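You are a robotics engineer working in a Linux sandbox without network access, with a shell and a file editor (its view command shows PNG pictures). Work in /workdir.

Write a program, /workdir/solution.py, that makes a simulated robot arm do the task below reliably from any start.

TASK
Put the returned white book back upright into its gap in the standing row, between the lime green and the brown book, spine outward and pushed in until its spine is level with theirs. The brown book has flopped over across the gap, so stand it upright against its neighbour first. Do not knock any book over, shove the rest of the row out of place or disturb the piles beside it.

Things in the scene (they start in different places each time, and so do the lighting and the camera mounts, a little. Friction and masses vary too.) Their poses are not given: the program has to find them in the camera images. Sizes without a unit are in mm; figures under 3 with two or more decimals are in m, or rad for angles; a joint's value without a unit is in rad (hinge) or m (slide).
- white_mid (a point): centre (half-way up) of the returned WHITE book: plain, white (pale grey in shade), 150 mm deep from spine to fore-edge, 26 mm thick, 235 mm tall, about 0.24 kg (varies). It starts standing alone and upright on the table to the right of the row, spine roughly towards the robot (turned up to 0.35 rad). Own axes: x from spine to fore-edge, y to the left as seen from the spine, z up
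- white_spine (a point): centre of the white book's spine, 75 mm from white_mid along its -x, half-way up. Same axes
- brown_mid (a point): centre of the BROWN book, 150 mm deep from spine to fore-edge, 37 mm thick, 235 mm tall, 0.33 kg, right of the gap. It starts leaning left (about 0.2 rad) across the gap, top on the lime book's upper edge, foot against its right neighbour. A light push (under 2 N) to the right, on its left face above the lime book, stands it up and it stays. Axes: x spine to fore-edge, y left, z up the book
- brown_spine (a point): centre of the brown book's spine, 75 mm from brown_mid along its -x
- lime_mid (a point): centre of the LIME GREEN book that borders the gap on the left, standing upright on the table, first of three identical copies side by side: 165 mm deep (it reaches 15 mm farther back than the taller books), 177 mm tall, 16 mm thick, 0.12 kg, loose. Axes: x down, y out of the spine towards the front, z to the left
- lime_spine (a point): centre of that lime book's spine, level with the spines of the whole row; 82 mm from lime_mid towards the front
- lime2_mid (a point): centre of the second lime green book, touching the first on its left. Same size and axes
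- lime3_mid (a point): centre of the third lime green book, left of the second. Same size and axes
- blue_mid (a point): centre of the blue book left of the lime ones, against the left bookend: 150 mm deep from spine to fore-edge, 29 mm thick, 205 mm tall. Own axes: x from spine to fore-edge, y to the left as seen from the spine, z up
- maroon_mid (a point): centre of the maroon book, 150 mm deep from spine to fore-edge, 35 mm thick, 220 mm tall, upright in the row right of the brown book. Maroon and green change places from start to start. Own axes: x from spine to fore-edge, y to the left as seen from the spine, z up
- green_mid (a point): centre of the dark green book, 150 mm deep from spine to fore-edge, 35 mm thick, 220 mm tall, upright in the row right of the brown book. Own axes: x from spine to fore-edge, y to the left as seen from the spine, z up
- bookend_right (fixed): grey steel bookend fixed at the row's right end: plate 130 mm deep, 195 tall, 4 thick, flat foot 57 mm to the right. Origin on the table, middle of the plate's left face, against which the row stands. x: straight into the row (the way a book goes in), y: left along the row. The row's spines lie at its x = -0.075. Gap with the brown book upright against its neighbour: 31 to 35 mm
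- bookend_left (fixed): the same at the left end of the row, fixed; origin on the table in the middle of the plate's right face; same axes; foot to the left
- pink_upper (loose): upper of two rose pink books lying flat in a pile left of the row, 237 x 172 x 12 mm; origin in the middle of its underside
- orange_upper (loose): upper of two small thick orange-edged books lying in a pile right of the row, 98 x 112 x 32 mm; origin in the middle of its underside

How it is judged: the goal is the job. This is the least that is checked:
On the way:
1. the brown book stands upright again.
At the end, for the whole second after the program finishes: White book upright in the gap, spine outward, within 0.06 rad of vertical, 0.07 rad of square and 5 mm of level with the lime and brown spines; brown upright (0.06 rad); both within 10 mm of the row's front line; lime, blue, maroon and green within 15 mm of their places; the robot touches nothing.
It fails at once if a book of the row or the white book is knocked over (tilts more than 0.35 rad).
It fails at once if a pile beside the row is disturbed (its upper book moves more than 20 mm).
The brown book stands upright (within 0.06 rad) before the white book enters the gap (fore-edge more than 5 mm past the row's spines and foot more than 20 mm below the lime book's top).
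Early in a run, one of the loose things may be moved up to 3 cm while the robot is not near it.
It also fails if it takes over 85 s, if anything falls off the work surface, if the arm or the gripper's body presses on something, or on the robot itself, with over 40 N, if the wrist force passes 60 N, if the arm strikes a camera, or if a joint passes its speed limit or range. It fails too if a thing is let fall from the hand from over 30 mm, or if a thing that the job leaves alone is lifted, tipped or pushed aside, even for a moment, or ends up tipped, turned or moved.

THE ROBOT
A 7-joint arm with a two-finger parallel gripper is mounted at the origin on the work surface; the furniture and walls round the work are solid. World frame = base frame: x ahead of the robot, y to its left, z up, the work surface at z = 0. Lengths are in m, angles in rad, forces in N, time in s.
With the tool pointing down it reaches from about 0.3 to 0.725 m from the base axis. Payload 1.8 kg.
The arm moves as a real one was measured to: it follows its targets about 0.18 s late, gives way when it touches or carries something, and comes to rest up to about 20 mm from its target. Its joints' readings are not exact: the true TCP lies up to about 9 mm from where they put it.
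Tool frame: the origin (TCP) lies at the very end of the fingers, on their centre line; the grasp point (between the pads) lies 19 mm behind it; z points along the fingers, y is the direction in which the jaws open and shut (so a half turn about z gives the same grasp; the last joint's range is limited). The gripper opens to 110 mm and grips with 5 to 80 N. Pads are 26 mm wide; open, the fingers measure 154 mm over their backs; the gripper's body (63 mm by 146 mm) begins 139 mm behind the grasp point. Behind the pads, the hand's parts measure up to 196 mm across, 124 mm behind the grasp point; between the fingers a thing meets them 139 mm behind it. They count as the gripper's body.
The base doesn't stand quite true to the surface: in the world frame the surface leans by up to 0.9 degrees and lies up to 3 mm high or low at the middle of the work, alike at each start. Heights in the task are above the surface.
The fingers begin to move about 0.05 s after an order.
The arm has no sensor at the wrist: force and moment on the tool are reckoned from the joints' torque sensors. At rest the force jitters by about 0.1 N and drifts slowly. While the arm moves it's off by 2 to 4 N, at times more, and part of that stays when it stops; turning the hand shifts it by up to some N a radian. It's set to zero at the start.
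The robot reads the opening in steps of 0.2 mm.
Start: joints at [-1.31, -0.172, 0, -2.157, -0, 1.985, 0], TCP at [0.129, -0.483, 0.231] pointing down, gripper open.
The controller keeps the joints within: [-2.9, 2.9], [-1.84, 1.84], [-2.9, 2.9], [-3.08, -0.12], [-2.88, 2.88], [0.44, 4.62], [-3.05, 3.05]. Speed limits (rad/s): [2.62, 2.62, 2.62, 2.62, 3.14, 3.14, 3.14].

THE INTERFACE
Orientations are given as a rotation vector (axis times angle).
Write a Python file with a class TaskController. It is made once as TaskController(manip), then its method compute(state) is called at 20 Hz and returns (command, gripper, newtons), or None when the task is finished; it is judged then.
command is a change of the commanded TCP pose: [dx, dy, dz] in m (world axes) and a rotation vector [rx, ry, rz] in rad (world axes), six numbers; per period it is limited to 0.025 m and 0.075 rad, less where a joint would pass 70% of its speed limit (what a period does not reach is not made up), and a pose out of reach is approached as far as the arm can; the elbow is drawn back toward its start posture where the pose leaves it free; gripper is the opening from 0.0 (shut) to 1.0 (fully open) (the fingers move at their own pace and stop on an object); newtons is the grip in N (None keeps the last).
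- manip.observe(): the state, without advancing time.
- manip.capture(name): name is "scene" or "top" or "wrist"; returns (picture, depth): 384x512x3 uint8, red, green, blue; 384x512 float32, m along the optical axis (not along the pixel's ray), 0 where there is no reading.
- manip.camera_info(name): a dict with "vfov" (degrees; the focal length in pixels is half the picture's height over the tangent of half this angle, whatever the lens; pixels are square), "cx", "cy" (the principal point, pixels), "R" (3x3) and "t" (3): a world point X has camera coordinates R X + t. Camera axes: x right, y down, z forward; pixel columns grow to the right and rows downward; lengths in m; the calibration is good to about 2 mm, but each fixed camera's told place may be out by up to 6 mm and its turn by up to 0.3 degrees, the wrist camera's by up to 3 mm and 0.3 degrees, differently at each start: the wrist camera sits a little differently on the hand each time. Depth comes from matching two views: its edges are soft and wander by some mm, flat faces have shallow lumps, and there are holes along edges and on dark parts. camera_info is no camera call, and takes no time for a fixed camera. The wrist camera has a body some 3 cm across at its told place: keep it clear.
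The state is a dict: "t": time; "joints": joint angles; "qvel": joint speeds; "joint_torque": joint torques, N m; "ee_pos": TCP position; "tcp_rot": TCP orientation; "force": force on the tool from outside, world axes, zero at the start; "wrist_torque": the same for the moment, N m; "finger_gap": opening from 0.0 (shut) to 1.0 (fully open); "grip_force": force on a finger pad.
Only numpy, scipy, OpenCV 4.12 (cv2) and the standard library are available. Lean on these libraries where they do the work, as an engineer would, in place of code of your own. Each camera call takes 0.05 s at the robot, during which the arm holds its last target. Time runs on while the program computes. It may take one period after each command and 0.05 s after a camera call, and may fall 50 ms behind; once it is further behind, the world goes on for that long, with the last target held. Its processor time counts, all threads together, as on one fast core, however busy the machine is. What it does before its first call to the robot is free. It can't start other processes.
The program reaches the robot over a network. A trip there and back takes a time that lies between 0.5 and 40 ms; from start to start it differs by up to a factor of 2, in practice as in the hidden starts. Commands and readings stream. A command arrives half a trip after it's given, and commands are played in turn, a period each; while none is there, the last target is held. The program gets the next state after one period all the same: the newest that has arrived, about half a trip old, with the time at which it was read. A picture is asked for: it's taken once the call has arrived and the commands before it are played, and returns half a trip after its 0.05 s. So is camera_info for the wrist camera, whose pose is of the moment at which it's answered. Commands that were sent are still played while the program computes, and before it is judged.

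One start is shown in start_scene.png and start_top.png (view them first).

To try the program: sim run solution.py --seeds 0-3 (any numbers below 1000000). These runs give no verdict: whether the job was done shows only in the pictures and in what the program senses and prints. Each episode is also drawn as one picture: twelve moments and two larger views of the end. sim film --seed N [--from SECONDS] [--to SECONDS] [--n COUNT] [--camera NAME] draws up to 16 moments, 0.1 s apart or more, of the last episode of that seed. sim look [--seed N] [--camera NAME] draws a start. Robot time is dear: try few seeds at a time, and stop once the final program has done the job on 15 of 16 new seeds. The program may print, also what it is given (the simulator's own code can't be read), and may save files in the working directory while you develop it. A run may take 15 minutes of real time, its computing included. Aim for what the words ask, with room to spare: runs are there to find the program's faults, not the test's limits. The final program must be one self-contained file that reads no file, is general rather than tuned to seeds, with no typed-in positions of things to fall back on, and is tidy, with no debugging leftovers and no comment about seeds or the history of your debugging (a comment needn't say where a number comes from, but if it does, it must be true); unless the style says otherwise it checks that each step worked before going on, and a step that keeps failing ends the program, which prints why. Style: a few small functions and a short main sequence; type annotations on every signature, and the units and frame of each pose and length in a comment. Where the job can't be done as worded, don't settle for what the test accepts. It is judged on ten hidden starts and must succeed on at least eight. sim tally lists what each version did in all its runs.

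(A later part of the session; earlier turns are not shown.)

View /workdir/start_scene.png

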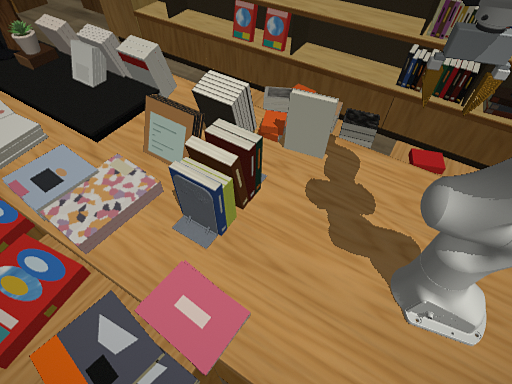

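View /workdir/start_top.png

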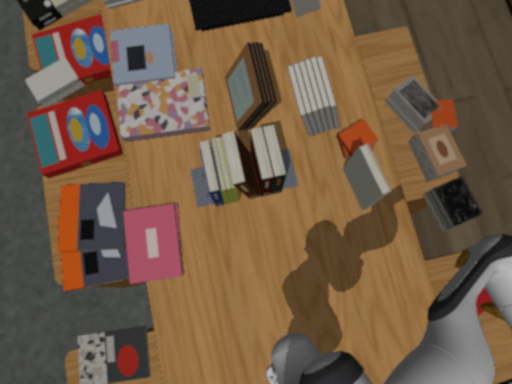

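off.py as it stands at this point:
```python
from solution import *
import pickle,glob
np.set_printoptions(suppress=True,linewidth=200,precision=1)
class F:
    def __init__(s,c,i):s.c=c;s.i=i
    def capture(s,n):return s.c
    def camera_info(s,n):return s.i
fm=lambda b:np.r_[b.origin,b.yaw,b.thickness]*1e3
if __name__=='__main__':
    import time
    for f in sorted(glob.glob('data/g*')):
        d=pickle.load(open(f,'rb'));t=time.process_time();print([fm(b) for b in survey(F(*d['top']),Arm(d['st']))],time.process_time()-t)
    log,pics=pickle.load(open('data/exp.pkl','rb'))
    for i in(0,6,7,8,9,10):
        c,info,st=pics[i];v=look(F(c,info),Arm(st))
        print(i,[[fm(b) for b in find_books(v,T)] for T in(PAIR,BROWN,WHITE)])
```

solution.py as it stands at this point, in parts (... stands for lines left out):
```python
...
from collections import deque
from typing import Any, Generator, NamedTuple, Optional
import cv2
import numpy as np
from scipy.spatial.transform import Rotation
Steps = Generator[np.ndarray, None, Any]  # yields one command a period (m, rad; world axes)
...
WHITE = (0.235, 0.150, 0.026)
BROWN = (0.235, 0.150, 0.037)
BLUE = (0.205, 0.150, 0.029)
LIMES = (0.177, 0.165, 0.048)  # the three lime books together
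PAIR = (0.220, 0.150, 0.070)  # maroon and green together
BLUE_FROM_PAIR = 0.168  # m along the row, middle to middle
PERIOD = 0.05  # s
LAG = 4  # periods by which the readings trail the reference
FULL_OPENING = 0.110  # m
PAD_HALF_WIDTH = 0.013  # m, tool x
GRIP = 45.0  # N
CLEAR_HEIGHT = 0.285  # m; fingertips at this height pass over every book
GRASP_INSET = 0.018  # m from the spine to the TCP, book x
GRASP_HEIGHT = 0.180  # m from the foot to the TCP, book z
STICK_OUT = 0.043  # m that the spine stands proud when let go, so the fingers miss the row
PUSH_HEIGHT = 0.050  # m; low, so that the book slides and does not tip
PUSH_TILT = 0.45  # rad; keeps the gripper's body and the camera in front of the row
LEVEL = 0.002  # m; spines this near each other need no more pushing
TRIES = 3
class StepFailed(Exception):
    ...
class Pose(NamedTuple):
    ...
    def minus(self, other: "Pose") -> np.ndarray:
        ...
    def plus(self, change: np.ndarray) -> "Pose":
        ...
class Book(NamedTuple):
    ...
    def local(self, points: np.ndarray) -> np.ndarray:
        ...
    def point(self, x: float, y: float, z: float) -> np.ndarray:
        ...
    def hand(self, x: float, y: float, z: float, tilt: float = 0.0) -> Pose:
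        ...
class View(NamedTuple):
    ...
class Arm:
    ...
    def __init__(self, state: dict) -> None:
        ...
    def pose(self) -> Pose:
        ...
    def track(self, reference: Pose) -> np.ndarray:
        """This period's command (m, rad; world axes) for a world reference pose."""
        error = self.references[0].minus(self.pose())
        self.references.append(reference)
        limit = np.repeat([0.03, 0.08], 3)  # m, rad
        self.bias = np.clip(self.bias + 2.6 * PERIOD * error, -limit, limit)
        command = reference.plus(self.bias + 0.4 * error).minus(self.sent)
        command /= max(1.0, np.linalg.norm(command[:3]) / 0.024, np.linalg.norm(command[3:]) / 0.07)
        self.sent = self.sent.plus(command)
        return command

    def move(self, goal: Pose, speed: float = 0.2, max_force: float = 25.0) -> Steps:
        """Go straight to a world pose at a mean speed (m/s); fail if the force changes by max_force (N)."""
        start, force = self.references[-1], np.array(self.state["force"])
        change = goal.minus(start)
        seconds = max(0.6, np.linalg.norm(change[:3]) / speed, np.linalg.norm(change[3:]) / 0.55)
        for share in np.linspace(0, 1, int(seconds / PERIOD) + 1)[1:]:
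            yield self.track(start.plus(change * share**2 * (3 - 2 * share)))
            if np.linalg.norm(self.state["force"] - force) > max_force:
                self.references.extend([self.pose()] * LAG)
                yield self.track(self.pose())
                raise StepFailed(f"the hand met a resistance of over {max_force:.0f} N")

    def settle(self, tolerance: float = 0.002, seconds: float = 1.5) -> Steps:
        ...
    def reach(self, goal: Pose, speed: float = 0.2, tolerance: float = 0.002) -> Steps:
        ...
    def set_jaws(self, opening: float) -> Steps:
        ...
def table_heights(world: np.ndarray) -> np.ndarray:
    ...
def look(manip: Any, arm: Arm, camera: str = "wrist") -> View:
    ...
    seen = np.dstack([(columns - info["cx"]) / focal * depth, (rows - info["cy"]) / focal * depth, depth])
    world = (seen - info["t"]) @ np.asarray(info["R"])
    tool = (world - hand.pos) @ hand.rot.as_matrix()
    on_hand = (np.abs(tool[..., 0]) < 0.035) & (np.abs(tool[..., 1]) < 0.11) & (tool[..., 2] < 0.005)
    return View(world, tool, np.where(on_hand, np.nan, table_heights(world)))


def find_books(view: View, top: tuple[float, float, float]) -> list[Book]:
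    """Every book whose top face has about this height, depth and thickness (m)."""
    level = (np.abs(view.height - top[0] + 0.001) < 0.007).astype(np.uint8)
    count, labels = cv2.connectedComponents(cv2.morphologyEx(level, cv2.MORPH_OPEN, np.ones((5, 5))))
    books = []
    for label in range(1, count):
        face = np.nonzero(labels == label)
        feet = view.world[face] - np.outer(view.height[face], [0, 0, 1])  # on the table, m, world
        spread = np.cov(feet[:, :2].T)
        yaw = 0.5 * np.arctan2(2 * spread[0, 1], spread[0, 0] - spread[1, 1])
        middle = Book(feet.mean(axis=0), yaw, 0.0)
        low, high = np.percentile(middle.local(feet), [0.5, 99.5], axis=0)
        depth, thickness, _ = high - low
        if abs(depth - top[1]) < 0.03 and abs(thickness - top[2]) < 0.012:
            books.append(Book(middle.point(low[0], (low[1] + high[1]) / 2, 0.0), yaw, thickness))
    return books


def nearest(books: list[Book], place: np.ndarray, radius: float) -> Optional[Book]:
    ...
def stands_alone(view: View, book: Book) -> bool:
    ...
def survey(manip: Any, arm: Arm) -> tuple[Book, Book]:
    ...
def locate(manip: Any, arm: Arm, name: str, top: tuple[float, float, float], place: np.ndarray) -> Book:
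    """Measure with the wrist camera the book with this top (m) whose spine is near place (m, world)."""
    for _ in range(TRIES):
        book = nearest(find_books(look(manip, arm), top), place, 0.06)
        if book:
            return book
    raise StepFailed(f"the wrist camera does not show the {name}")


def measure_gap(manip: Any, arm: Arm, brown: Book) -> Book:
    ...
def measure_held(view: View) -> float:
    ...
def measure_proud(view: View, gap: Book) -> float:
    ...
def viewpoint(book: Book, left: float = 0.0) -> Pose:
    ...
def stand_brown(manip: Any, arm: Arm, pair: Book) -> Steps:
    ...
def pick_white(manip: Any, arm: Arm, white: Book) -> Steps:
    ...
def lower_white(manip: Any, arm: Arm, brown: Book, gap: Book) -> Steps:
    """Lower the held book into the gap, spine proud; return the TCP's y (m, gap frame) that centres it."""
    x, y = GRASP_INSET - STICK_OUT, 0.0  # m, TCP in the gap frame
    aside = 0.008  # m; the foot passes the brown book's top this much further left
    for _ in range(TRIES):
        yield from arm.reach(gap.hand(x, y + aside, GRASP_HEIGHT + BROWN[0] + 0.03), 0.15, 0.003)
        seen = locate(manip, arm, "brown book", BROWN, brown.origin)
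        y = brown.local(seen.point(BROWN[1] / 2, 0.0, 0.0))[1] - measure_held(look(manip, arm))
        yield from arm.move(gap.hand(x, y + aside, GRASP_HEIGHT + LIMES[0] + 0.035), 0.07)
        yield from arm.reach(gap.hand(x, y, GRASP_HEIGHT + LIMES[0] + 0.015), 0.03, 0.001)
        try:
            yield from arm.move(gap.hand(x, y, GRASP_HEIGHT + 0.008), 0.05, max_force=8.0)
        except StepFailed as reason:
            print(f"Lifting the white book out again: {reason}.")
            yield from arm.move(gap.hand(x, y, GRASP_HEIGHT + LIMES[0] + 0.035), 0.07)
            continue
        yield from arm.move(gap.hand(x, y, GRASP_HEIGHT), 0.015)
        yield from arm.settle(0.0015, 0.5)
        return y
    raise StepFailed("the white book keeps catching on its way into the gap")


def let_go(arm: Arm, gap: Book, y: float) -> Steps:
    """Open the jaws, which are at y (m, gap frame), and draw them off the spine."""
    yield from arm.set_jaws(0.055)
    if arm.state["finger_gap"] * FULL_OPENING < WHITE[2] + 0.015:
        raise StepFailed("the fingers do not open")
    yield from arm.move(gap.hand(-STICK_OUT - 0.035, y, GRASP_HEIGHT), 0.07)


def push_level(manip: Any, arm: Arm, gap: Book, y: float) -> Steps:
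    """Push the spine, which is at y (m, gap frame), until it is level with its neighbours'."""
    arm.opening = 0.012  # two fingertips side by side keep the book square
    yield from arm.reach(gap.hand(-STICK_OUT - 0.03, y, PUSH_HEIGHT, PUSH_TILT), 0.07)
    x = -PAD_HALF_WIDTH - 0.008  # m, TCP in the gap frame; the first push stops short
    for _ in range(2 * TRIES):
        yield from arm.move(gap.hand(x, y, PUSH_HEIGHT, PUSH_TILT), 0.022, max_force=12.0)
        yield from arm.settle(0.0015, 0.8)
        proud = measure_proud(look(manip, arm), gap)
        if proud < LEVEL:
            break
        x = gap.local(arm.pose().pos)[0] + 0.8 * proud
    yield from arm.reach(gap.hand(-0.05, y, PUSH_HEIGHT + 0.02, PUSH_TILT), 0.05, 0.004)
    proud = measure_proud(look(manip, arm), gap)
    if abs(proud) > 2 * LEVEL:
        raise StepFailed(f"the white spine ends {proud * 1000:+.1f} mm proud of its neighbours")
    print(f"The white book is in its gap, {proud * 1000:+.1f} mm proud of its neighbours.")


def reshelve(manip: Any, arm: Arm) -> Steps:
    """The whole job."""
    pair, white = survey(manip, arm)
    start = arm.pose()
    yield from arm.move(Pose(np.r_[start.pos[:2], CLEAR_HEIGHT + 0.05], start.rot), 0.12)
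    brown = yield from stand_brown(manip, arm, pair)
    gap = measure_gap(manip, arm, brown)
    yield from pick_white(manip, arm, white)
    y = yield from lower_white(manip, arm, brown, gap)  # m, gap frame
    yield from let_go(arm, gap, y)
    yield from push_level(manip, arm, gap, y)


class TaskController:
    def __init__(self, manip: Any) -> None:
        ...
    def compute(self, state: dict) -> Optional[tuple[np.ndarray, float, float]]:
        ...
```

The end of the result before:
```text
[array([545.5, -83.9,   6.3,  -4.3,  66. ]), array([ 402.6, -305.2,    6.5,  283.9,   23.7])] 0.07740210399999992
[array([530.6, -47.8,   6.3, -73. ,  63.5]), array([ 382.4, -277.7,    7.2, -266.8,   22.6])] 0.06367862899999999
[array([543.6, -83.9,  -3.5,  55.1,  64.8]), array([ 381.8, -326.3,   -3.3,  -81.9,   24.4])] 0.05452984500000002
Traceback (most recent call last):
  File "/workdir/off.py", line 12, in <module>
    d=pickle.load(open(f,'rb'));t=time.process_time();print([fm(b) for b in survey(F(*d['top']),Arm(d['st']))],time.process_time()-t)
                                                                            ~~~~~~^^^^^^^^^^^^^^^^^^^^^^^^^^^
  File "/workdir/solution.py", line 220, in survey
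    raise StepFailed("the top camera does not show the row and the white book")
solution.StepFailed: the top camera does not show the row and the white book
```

```bash
cd /workdir; cat > dbg.py <<'E'
from off import *
o=[]
for f in sorted(glob.glob('data/g*')):
    d=pickle.load(open(f,'rb'));v=look(F(*d['top']),Arm(d['st']),'top')
    for T in(PAIR,BLUE,WHITE):print(T,[(fm(b),stands_alone(v,b)) for b in find_books(v,T)])
    m=np.dstack([(np.abs(v.height-T[0]+.001)<.007)*255 for T in(BLUE,PAIR,WHITE)]).astype(np.uint8)
    o.append(cv2.resize(m[20:230,170:420],None,fx=2,fy=2,interpolation=0))
cv2.imwrite('a.png',np.hstack(o))
E
python3 dbg.py
```

View /workdir/a.png

```text
(0.22, 0.15, 0.07) [(array([545.5, -83.9,   6.3,  -4.3,  66. ]), np.False_)]
(0.205, 0.15, 0.029) [(array([769.4, -65.9,   5.5, -34.9,  22.4]), np.True_), (array([562.4,  92.1,   6.6, -98.9,  21.8]), np.False_)]
(0.235, 0.15, 0.026) [(array([556.7,  18. ,   6.5, -98.1,  33.8]), np.False_), (array([ 402.6, -305.2,    6.5,  283.9,   23.7]), np.True_)]
(0.22, 0.15, 0.07) [(array([530.6, -47.8,   6.3, -73. ,  63.5]), np.False_)]
(0.205, 0.15, 0.029) [(array([538.2, 118. ,   6.3, -49.4,  23.6]), np.False_)]
(0.235, 0.15, 0.026) [(array([538. ,  42.6,   6.3, -36.1,  33.2]), np.False_), (array([ 382.4, -277.7,    7.2, -266.8,   22.6]), np.True_)]
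(0.22, 0.15, 0.07) [(array([543.6, -83.9,  -3.5,  55.1,  64.8]), np.False_)]
(0.205, 0.15, 0.029) [(array([539.9,  88.1,  -2.9,  19.6,  24.7]), np.False_)]
(0.235, 0.15, 0.026) [(array([539.8,  12.6,  -3.1,  35.8,  30.2]), np.False_), (array([ 381.8, -326.3,   -3.3,  -81.9,   24.4]), np.True_)]
(0.22, 0.15, 0.07) [(array([526.8, -92.7,   5.5,   7.8,  63.1]), np.False_)]
(0.205, 0.15, 0.029) [(array([532. ,  75.8,   4.8,  -9.2,  24. ]), np.False_)]
(0.235, 0.15, 0.026) [(array([527.2,  -0.2,   5.1,  25.6,  32.6]), np.False_)]
```

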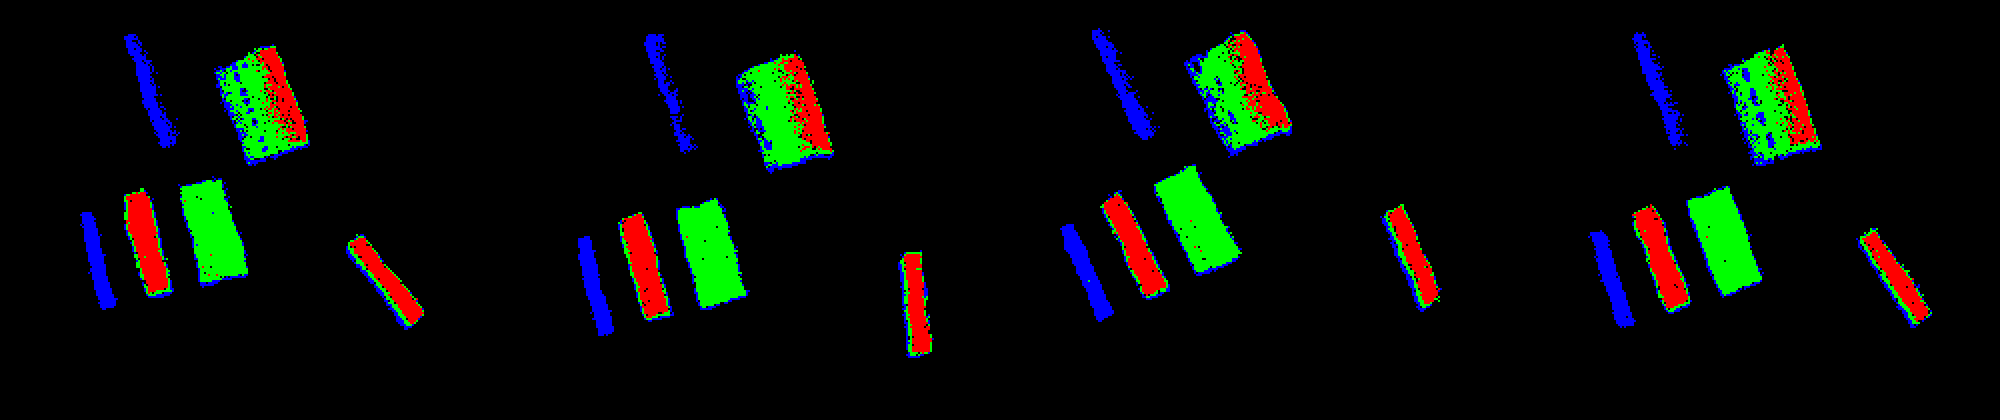

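```bash
cd /workdir; python3 - <<'E'
s=open('solution.py').read()
s=s.replace('''def find_books(view: View, top: tuple[float, float, float]) -> list[Book]:
    """Every book whose top face has about this height, depth and thickness (m)."""''','''def find_books(view: View, top: tuple[float, float, float], grain: int = 3) -> list[Book]:
    """Every book with about this top (height, depth, thickness; m); strips under grain pixels are ignored."""''')
s=s.replace("np.ones((5, 5))","np.ones((grain, grain))")
s=s.replace('''        spread = np.cov(feet[:, :2].T)
        yaw = 0.5 * np.arctan2(2 * spread[0, 1], spread[0, 0] - spread[1, 1])
''','''        corners = cv2.boxPoints(cv2.minAreaRect(np.float32(feet[:, :2] * 1000)))  # mm, world
        edge = max(np.diff(corners, axis=0), key=np.linalg.norm)
        yaw = (float(np.arctan2(edge[1], edge[0])) + np.pi / 2) % np.pi - np.pi / 2
''')
s=s.replace("find_books(look(manip, arm), top)","find_books(look(manip, arm), top, grain=7)")
open('solution.py','w').write(s)
E
python3 off.py && cat solution.py tail.py > dev.py && sim run dev.py --seeds 0
```

```text
[array([ 546.3,  -77.8,    6.3, -106.5,   65.7]), array([ 402. , -305.3,    6.5,  286.3,   24.2])] 0.054258260000000114
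[array([530.6, -49.6,   6.3, -50.9,  64.2]), array([ 382.4, -277.9,    7.2, -261.3,   22.5])] 0.04682915899999984
[array([543.8, -83.2,  -3.5,  42.6,  64.6]), array([ 380.7, -328. ,   -3.3,  -55.7,   25.6])] 0.04055240799999993
[array([526.8, -94.3,   5.5,  24.9,  63.8]), array([ 409.5, -316.1,    7.2,  240.9,   24.5])] 0.03791040199999984
0 [[array([532.4, -54.5,   8.1, -33.3,  67.8])], [array([535.9,  40.6,   8.6, -36.1,  36.9]), array([ 381.4, -284.3,    6.1, -251.4,   28.3])], [array([535.9,  40.6,   8.6, -36.1,  36.9]), array([ 381.4, -284.3,    6.1, -251.4,   28.3])]]
6 [[array([536.5, -56.1,   6.7, -40.3,  68.6])], [array([537.5,  39.2,   6.9, -42.5,  36.4])], [array([537.5,  39.2,   6.9, -42.5,  36.4])]]
7 [[array([532.6, -55.2,   6.8, -33.9,  68.6])], [array([536.5,  40.2,   7.3, -38.3,  36.7])], [array([536.5,  40.2,   7.3, -38.3,  36.7])]]
8 [[array([534.5, -54.8,   6.9, -45.5,  67.2])], [array([538.7,  38.9,   7.3, -32.9,  35.5]), array([ 384.7, -302.4,    5.2, -265.1,   30. ])], [array([538.7,  38.9,   7.3, -32.9,  35.5]), array([ 384.7, -302.4,    5.2, -265.1,   30. ])]]
9 [[], [], [array([ 380.5, -304.1,    7.8, -260.4,   24.1])]]
10 [[], [array([ 379.8, -302.8,    8.3, -263.4,   25.3])], [array([ 379.8, -302.8,    8.3, -263.4,   25.3])]]
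seed 0: ran (48.48 s, 0.06 s of it while the program computed)
  peaks (forces smoothed over 0.04 s; joint_speed as a share of its limit): {'wrist_N': 4.91, 'joint_speed': 0.58}
  printed:
    0.0 survey  ['[531.8 -47.    6.1 -88.4  65.4]', '[ 380.1 -277.2    7.1 -257.8   23.3]']
    5.0 locate maroon and green books [533.4 -55.2   6.9 -34.8  68.7]
    5.0 locate brown book [536.4  39.7   7.2 -40.7  35.8]
    13.4 locate maroon and green books [534.  -55.9   7.1 -42.1  67. ]
    13.4 locate brown book [535.3  -2.6   7.3 -36.3  36.6]
    13.4 locate lime books [543.   75.1   7.7 -45.9  49. ]
    13.4 measure_gap  [536.6  33.2   7.3 -41.1  35.1]
    15.9 locate white book [ 379.6 -302.2    7.7 -269.3   25. ]
    26.3 locate brown book [537.2  -2.9   7.2 -35.4  35.6]
    26.3 measure_held  -2.5
    40.8 measure_proud  11.1
    42.3 measure_proud  0.2
    44.4 measure_proud  0.2
    The white book is in its gap, +0.2 mm proud of its neighbours.
    data/r176853.pkl
seed 0 drawn, picture: /workdir/pics/film_6_0.png
1 run
```

View /workdir/pics/film_6_0.png

```bash
cd /workdir; cat > v4.py <<'E'
from off import *
import sys
log,pics=pickle.load(open(sys.argv[1],'rb'))
W=1900;im=np.full((1000,W,3),255,np.uint8);t=np.array([l[0]['t'] for l in log]);X=(t/t[-1]*(W-1))
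def plot(k,Y,sc,name):
    y0=100+200*k
    for g in(-50,0,50):cv2.line(im,(0,y0+g),(W,y0+g),(200,200,200))
    for j,c in enumerate([(0,0,255),(0,160,0),(255,0,0)]):cv2.polylines(im,[np.c_[X,y0-np.clip(Y[:,j]/sc*50,-99,99)].astype(np.int32)],False,c)
    cv2.putText(im,'%s grid=%g'%(name,sc),(5,y0-80),0,.5,(0,0,0))
for s in range(0,int(t[-1]),2):x=int(s/t[-1]*W);cv2.line(im,(x,0),(x,999),(230,230,230));cv2.putText(im,str(s),(x,995),0,.45,(0,0,0))
E=np.array([l[2] for l in log])
plot(0,np.array([l[1] for l in log])-[.4,0,.2],.15,'ref');plot(1,E[:,:3],.003,'err');plot(2,E[:,3:],.01,'roterr');F_=np.array([l[0]['force'] for l in log]);plot(3,F_-np.median(F_,0),4,'force');plot(4,np.array([l[3] for l in log]),.01,'bias')
cv2.imwrite('b.png',im)
A=[p[0][0][...,::-1] for p in pics[1:]];A+=[A[0]*0]*(-len(A)%4)
cv2.imwrite('a.png',np.vstack([np.hstack(A[i:i+4]) for i in range(0,len(A),4)]))
E
python3 v4.py data/r176853.pkl; sim film --seed 0 --from 8.4 --to 11.4 --n 16 --camera wrist
```

View /workdir/a.png

View /workdir/b.png

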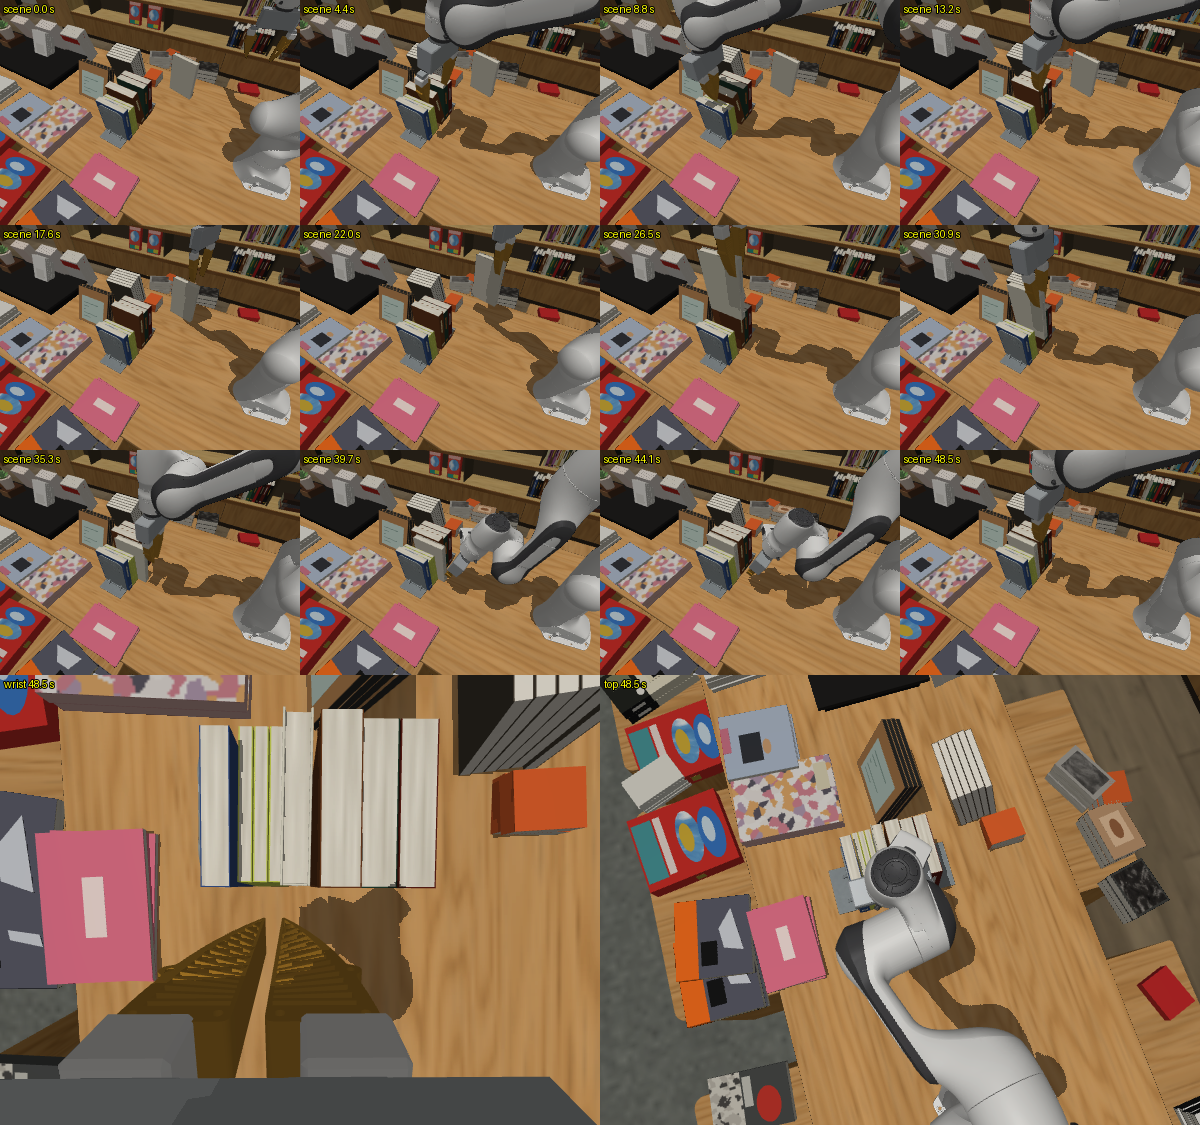

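```text
picture: /workdir/pics/part_0_0.png
```

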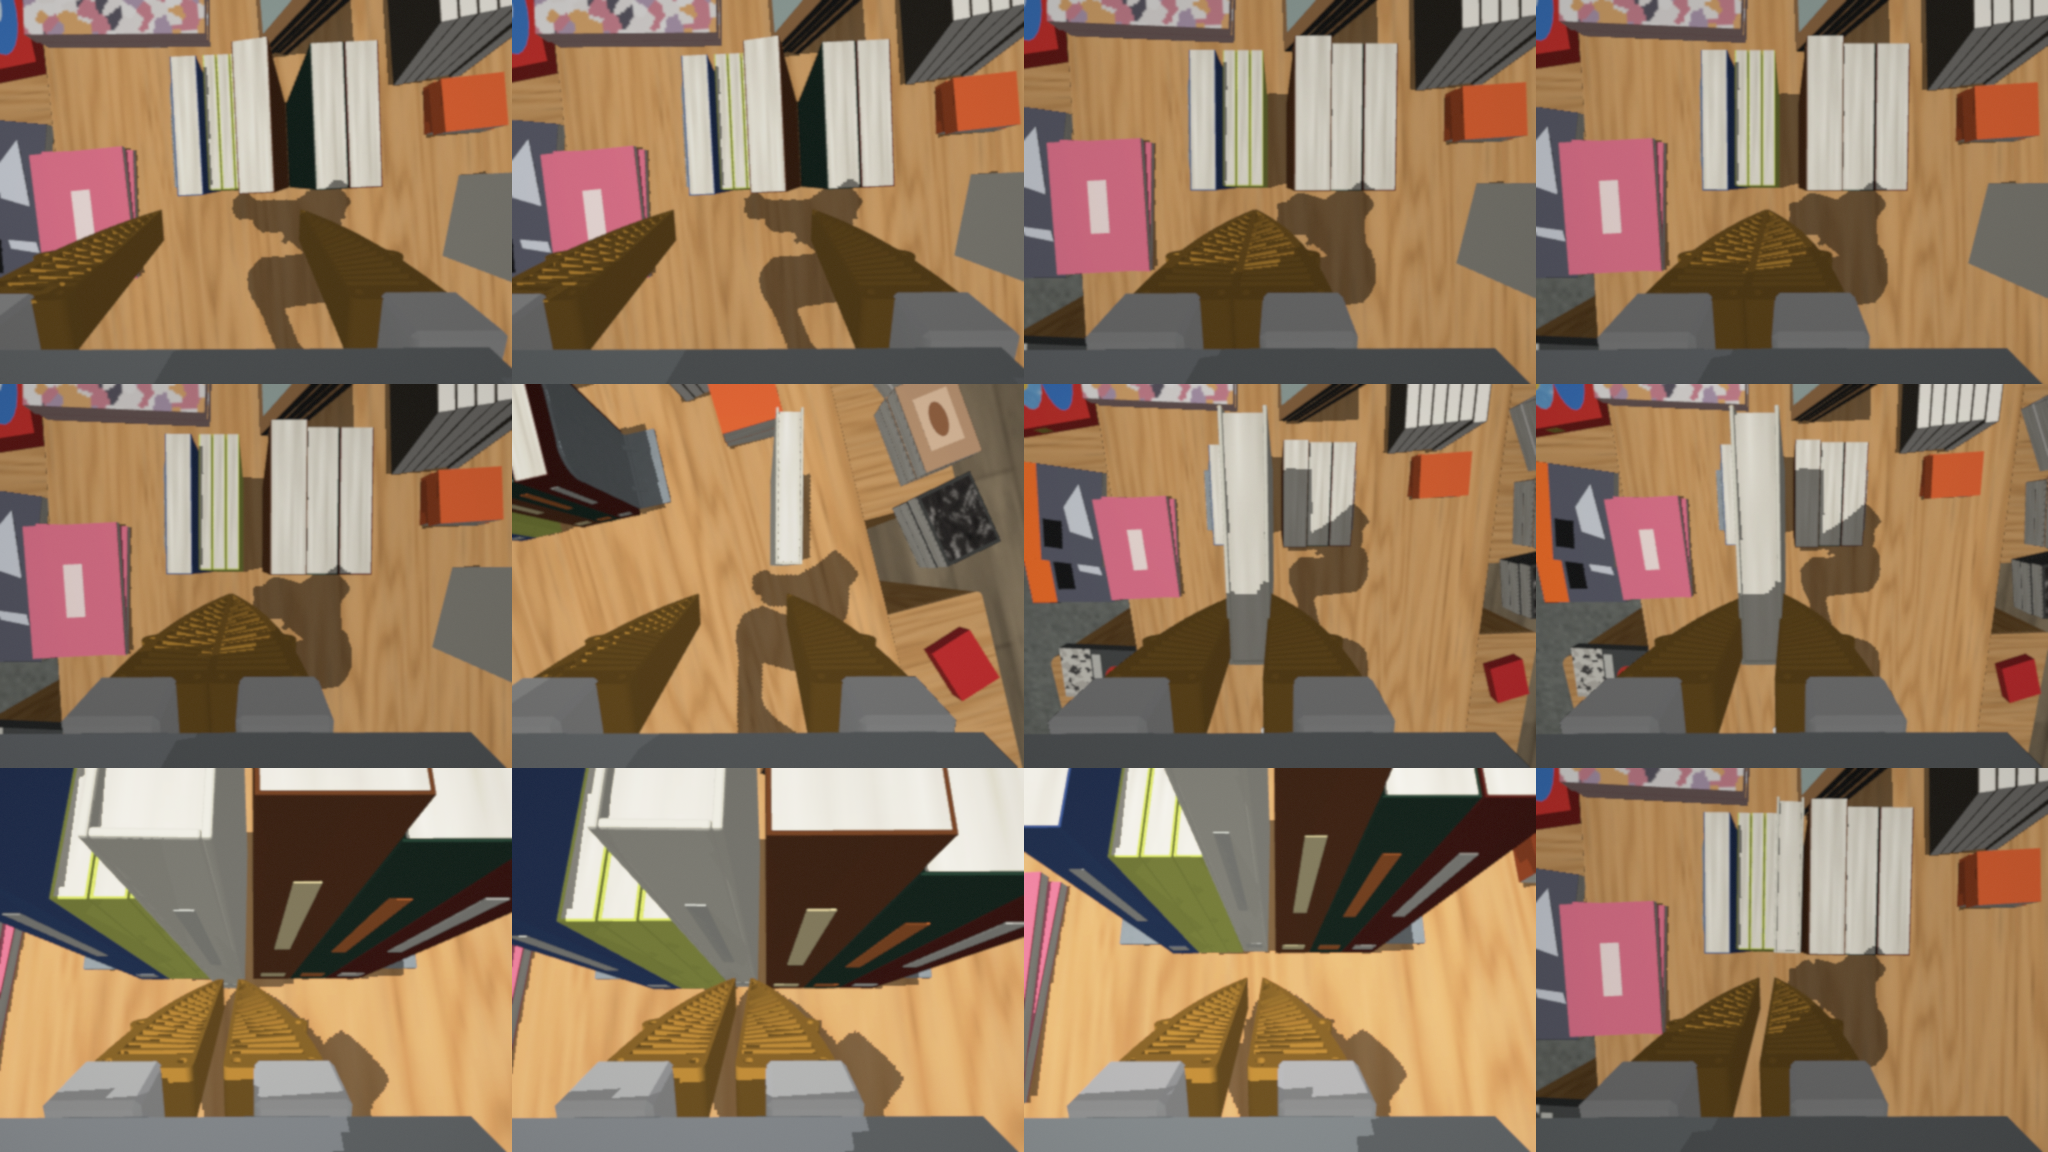

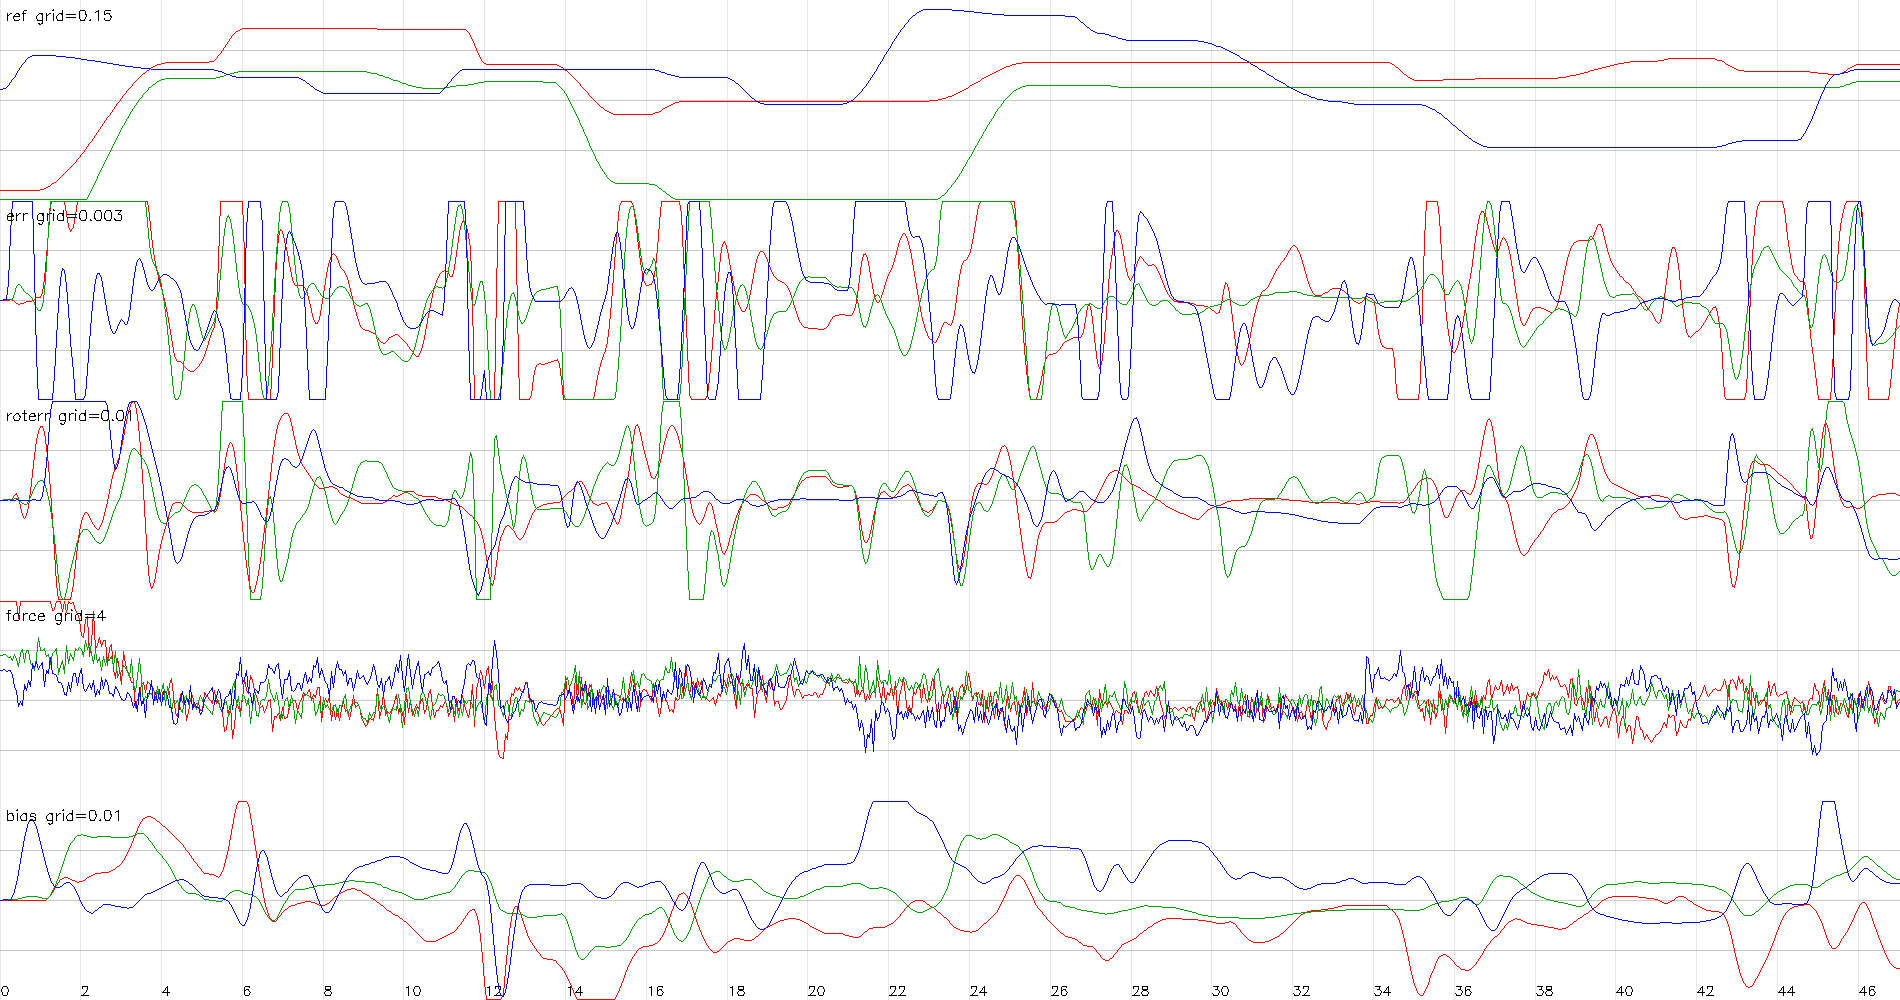

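View /workdir/pics/part_0_0.png

```bash
cd /workdir; sim film --seed 0 --from 32.5 --to 40.5 --n 16 --camera wrist | tee o.txt; cp $(awk '{print $2}' o.txt) c.png; cat > idn.py <<'E'
import pickle,numpy as np
from scipy.signal import lfilter
log,_=pickle.load(open('data/exp.pkl','rb'))
y=np.array([l[0]['ee_pos'] for l in log]);u=np.array([l[1]+l[3][:3] for l in log])
dy=np.diff(y,axis=0);du=np.diff(u,axis=0)
for a in range(3):
    A=np.array([np.r_[np.zeros(k),du[:len(du)-k,a]] for k in range(18)]).T
    h=np.linalg.solve(A.T@A+1e-5*np.eye(18),A.T@dy[:,a]);print(h.round(2),h.sum())
    r=sorted((np.std(lfilter(np.r_[np.zeros(d),al],[1,al-1],du[:,a])-dy[:,a]),d,al) for d in range(1,7) for al in(.2,.25,.3,.35,.4,.5,.6,.8,1))
    print(r[:3])
E
python3 idn.py
```

View /workdir/c.png

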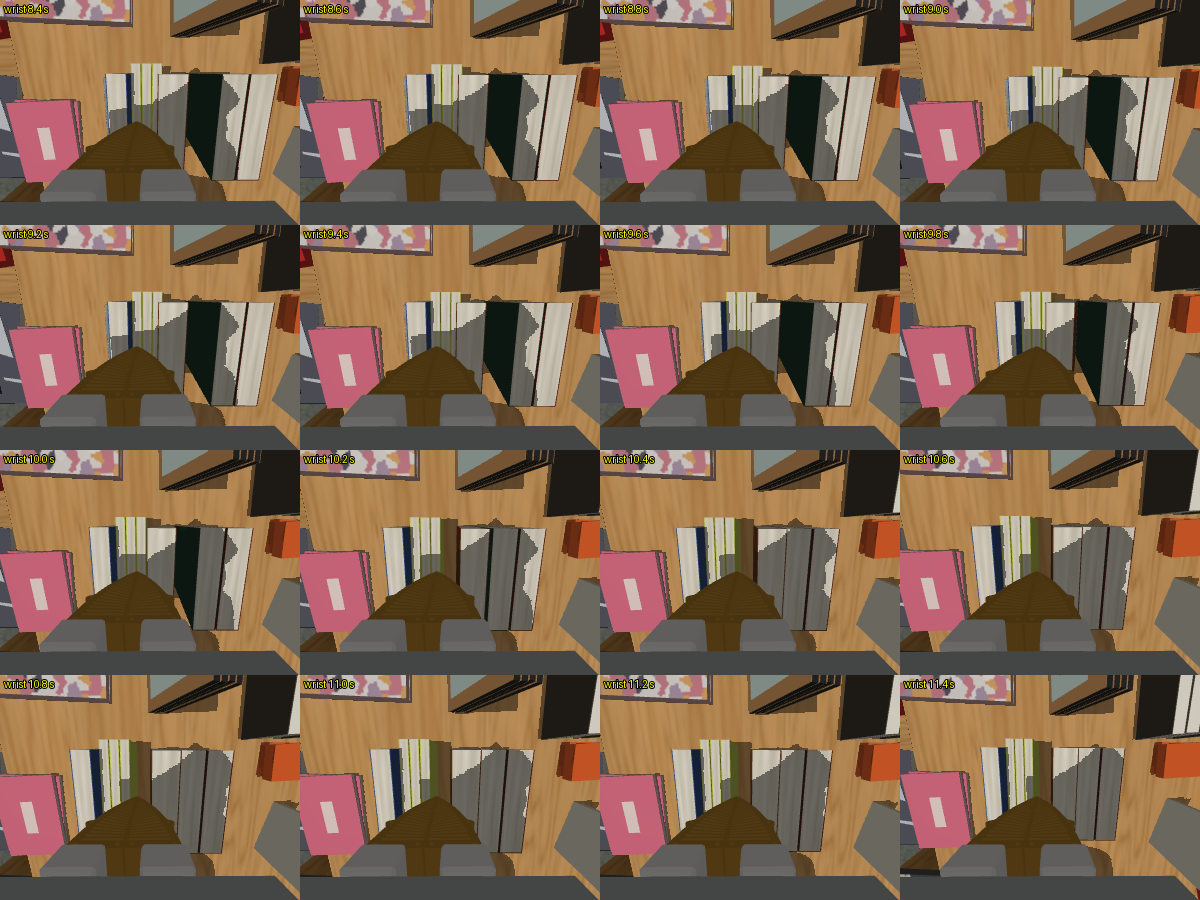

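```text
picture: /workdir/pics/part_1_0.png
[ 0.09 -0.03 -0.03  0.02  0.1   0.16  0.19  0.2   0.17  0.11  0.05  0.02
 -0.   -0.01 -0.01 -0.   -0.01 -0.04] 0.9701600153061957
[(np.float64(0.0003932433800925207), 5, 0.5), (np.float64(0.0003967571454578932), 6, 0.8), (np.float64(0.0003977262425997203), 5, 0.4)]
[ 0.06 -0.01 -0.01  0.04  0.12  0.18  0.21  0.2   0.16  0.12  0.08  0.04
 -0.01 -0.04 -0.05 -0.05 -0.04 -0.01] 0.9947681581917204
[(np.float64(0.00027367079343976804), 5, 0.8), (np.float64(0.00028014651069537824), 5, 0.6), (np.float64(0.00028333893780101393), 5, 1)]
[-0.12  0.05  0.06  0.05  0.11  0.2   0.27  0.25  0.18  0.09  0.03 -0.01
 -0.04 -0.05 -0.07 -0.09 -0.08  0.15] 0.9920149308807016
[(np.float64(0.0003578611319834938), 5, 0.6), (np.float64(0.0003643505385361181), 6, 1), (np.float64(0.0003746082734030507), 5, 0.8)]
```

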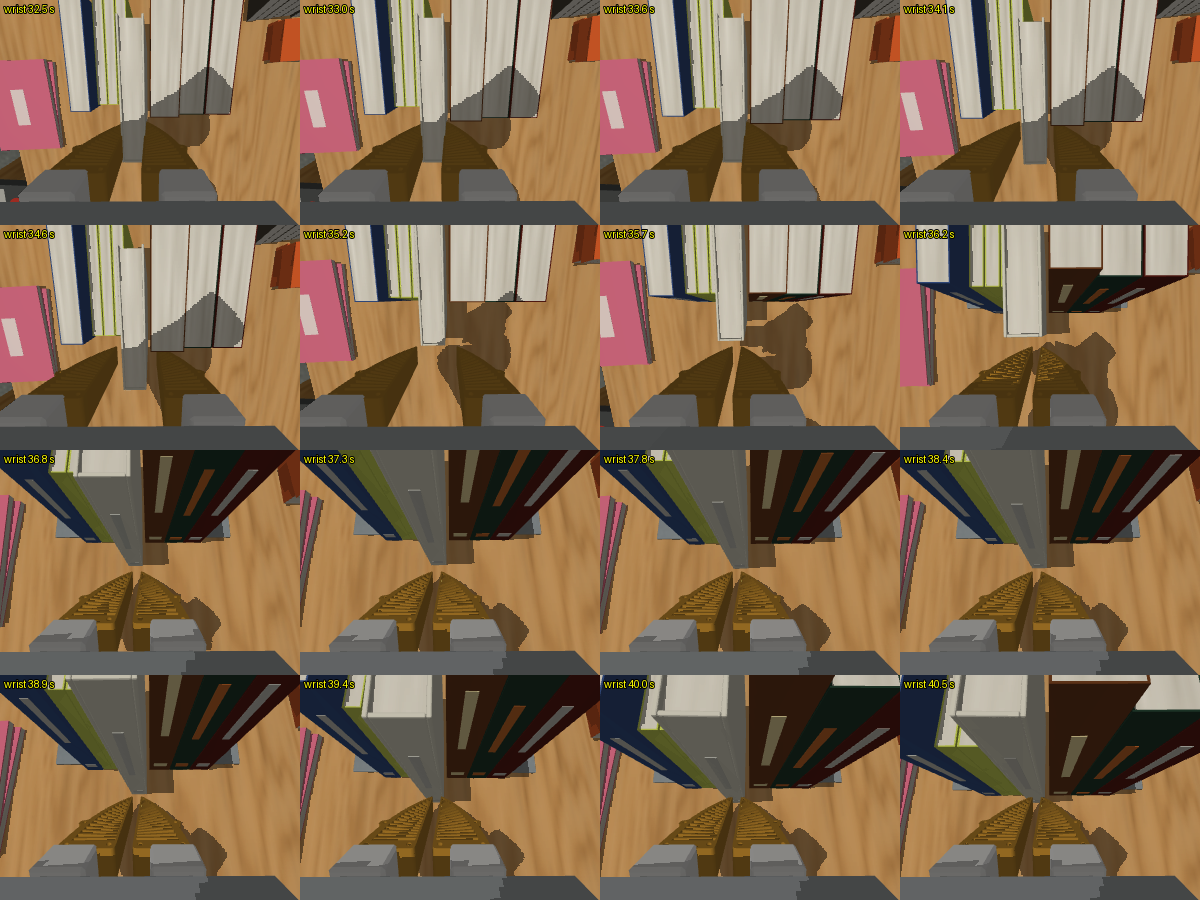

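```bash
cd /workdir; python3 - <<'E'
s=open('solution.py').read()
def R(a,b):
    global s
    assert s.count(a)==1,a
    s=s.replace(a,b)
R("LAG = 4","LAG = 6")
R("2.6 * PERIOD","2.3 * PERIOD");R("0.4 * error","0.3 * error")
R('''        seconds = max(0.6, np.linalg.norm(change[:3]) / speed, np.linalg.norm(change[3:]) / 0.55)
''','''        distance, angle = np.linalg.norm(change[:3]), np.linalg.norm(change[3:])  # m, rad
        seconds = max(0.6, distance / speed, 4 * np.sqrt(distance), angle / 0.5)
''')
R('''        yield from arm.move(gap.hand(x, y, GRASP_HEIGHT), 0.015)
        yield from arm.settle(0.0015, 0.5)
''','')
R("GRASP_HEIGHT + 0.008), 0.05","GRASP_HEIGHT + 0.006), 0.05")
R('''def let_go(arm: Arm, gap: Book, y: float) -> Steps:
''','''def set_down(arm: Arm) -> Steps:
    """Creep down until the table takes the book's weight."""
    yield from arm.settle(0.0015, 0.8)
    start, upward = arm.references[-1], []  # world pose; N
    for drop in np.arange(0.0, 0.018, 0.005 * PERIOD):  # m
        yield arm.track(Pose(start.pos - [0, 0, drop], start.rot))
        upward.append(arm.state["force"][2])
        if np.mean(upward[-4:]) > np.mean(upward[:10]) + 2.5:
            return
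    raise StepFailed("the white book does not meet the table")


def let_go(arm: Arm, gap: Book, y: float) -> Steps:
''')
R('''    print(f"The white book is in its gap, {proud * 1000:+.1f} mm proud of its neighbours.")
''','''

def check_row(manip: Any, arm: Arm, brown: Book, gap: Book) -> Steps:
    """Rise clear of the books and see that the white one's top lies square over the gap."""
    yield from arm.move(gap.hand(-0.05, 0.0, CLEAR_HEIGHT - 0.02, 0.25))
    yield from arm.reach(viewpoint(gap), tolerance=0.004)
    view = look(manip, arm)
    x, y, _ = gap.local(view.world[np.abs(view.height - WHITE[0]) < 0.007]).T  # m, gap frame
    top = (x > 0.01) & (x < WHITE[1] - 0.015) & (y > 0.001 - gap.thickness / 2) & (y < 0.05)
    if np.count_nonzero(top) < 1000:
        raise StepFailed("the white book's top is not over the gap")
    skew, aside = np.polyfit(x[top] - WHITE[1] / 2, y[top], 1)  # rad, m
    if abs(skew) > 0.06 or abs(aside) > 0.008:
        raise StepFailed(f"the white book's top ends {skew:+.2f} rad askew, {aside * 1000:+.0f} mm aside")
    print(f"The white book is shelved, {skew:+.3f} rad from square, {aside * 1000:+.1f} mm off centre.")
''')
R("check_row(manip: Any, arm: Arm, brown: Book, gap: Book)","check_row(manip: Any, arm: Arm, gap: Book)")
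R('''    yield from push_level(manip, arm, gap, y)
''','''    yield from push_level(manip, arm, gap, y)
    yield from check_row(manip, arm, gap)
''')
R('''PUSH_HEIGHT, PUSH_TILT), 0.07)
''','''PUSH_HEIGHT, PUSH_TILT), 0.07)
    if abs(measure_proud(look(manip, arm), gap) - STICK_OUT) > 0.015:
        raise StepFailed("the white book does not stand where it was let go")
''')
open('solution.py','w').write(s)
E
cat > lat.py <<'E'
from off import *
import sys
for f in sys.argv[1:]:
  log,pics=pickle.load(open(f,'rb'));print(f)
  V=[look(F(c,i),Arm(st)) for c,i,st in pics]
  b=find_books(V[4],BROWN,7)[0]
  for i,v in enumerate(V):
    if i<5:continue
    x,y,z=b.local(v.world.reshape(-1,3)).T;h=v.height.ravel();out=[]
    for k in ((h>.09)&(h<.165)&(x>-.05)&(x<.003),(abs(h-.175)<.004)&(x>.02)&(x<.13),(abs(h-.234)<.005)&(x>.0)&(x<.13),(h>.4)&(x>.02)&(x<.09)):
        Y=y[k&(y>-.03)&(y<.075)]*1e3
        if len(Y)<200:out.append('-');continue
        H,e=np.histogram(Y,np.arange(-30,75.1,1));m=H>.3*np.percentile(H[H>0],60)
        out.append(str(e[1:-1][np.diff(m*1)!=0]))
    print(i,'%.1f'%pics[i][2]['t'],b.local(pics[i][2]['ee_pos'])*1e3,*out)
E
python3 lat.py data/r176853.pkl
```

```text
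data/r176853.pkl
5 13.5 [-26.3  55.3 284.7] - [18. 19. 52. 60. 61. 66. 67.] [-18.  19.] -
6 16.0 [-170.8 -255.5  282.9] [13. 14. 18. 20. 21. 49. 52. 53. 54.] - - -
7 26.4 [-22.6  46.3 445.3] - - [-18.  15.  16.  17.] [30. 56.]
8 26.4 [-22.6  46.3 445.3] - - [-19.  13.  14.  16.  17.  18.] [30. 56.]
9 40.9 [-20.2  38.6  50. ] [19. 25. 52. 64.] - [-18.  18.  25.  52.] -
10 42.3 [-10.4  39.   49.1] [19. 26.] - [-18.  18.  26.  52.] -
11 44.5 [-51.5  37.6  70.3] [19. 27.] [26. 27. 64.] - -
12 47.0 [-29.8  57.6 285.2] - [18. 19. 55.] [-19.  18.  26.  51.] -
```

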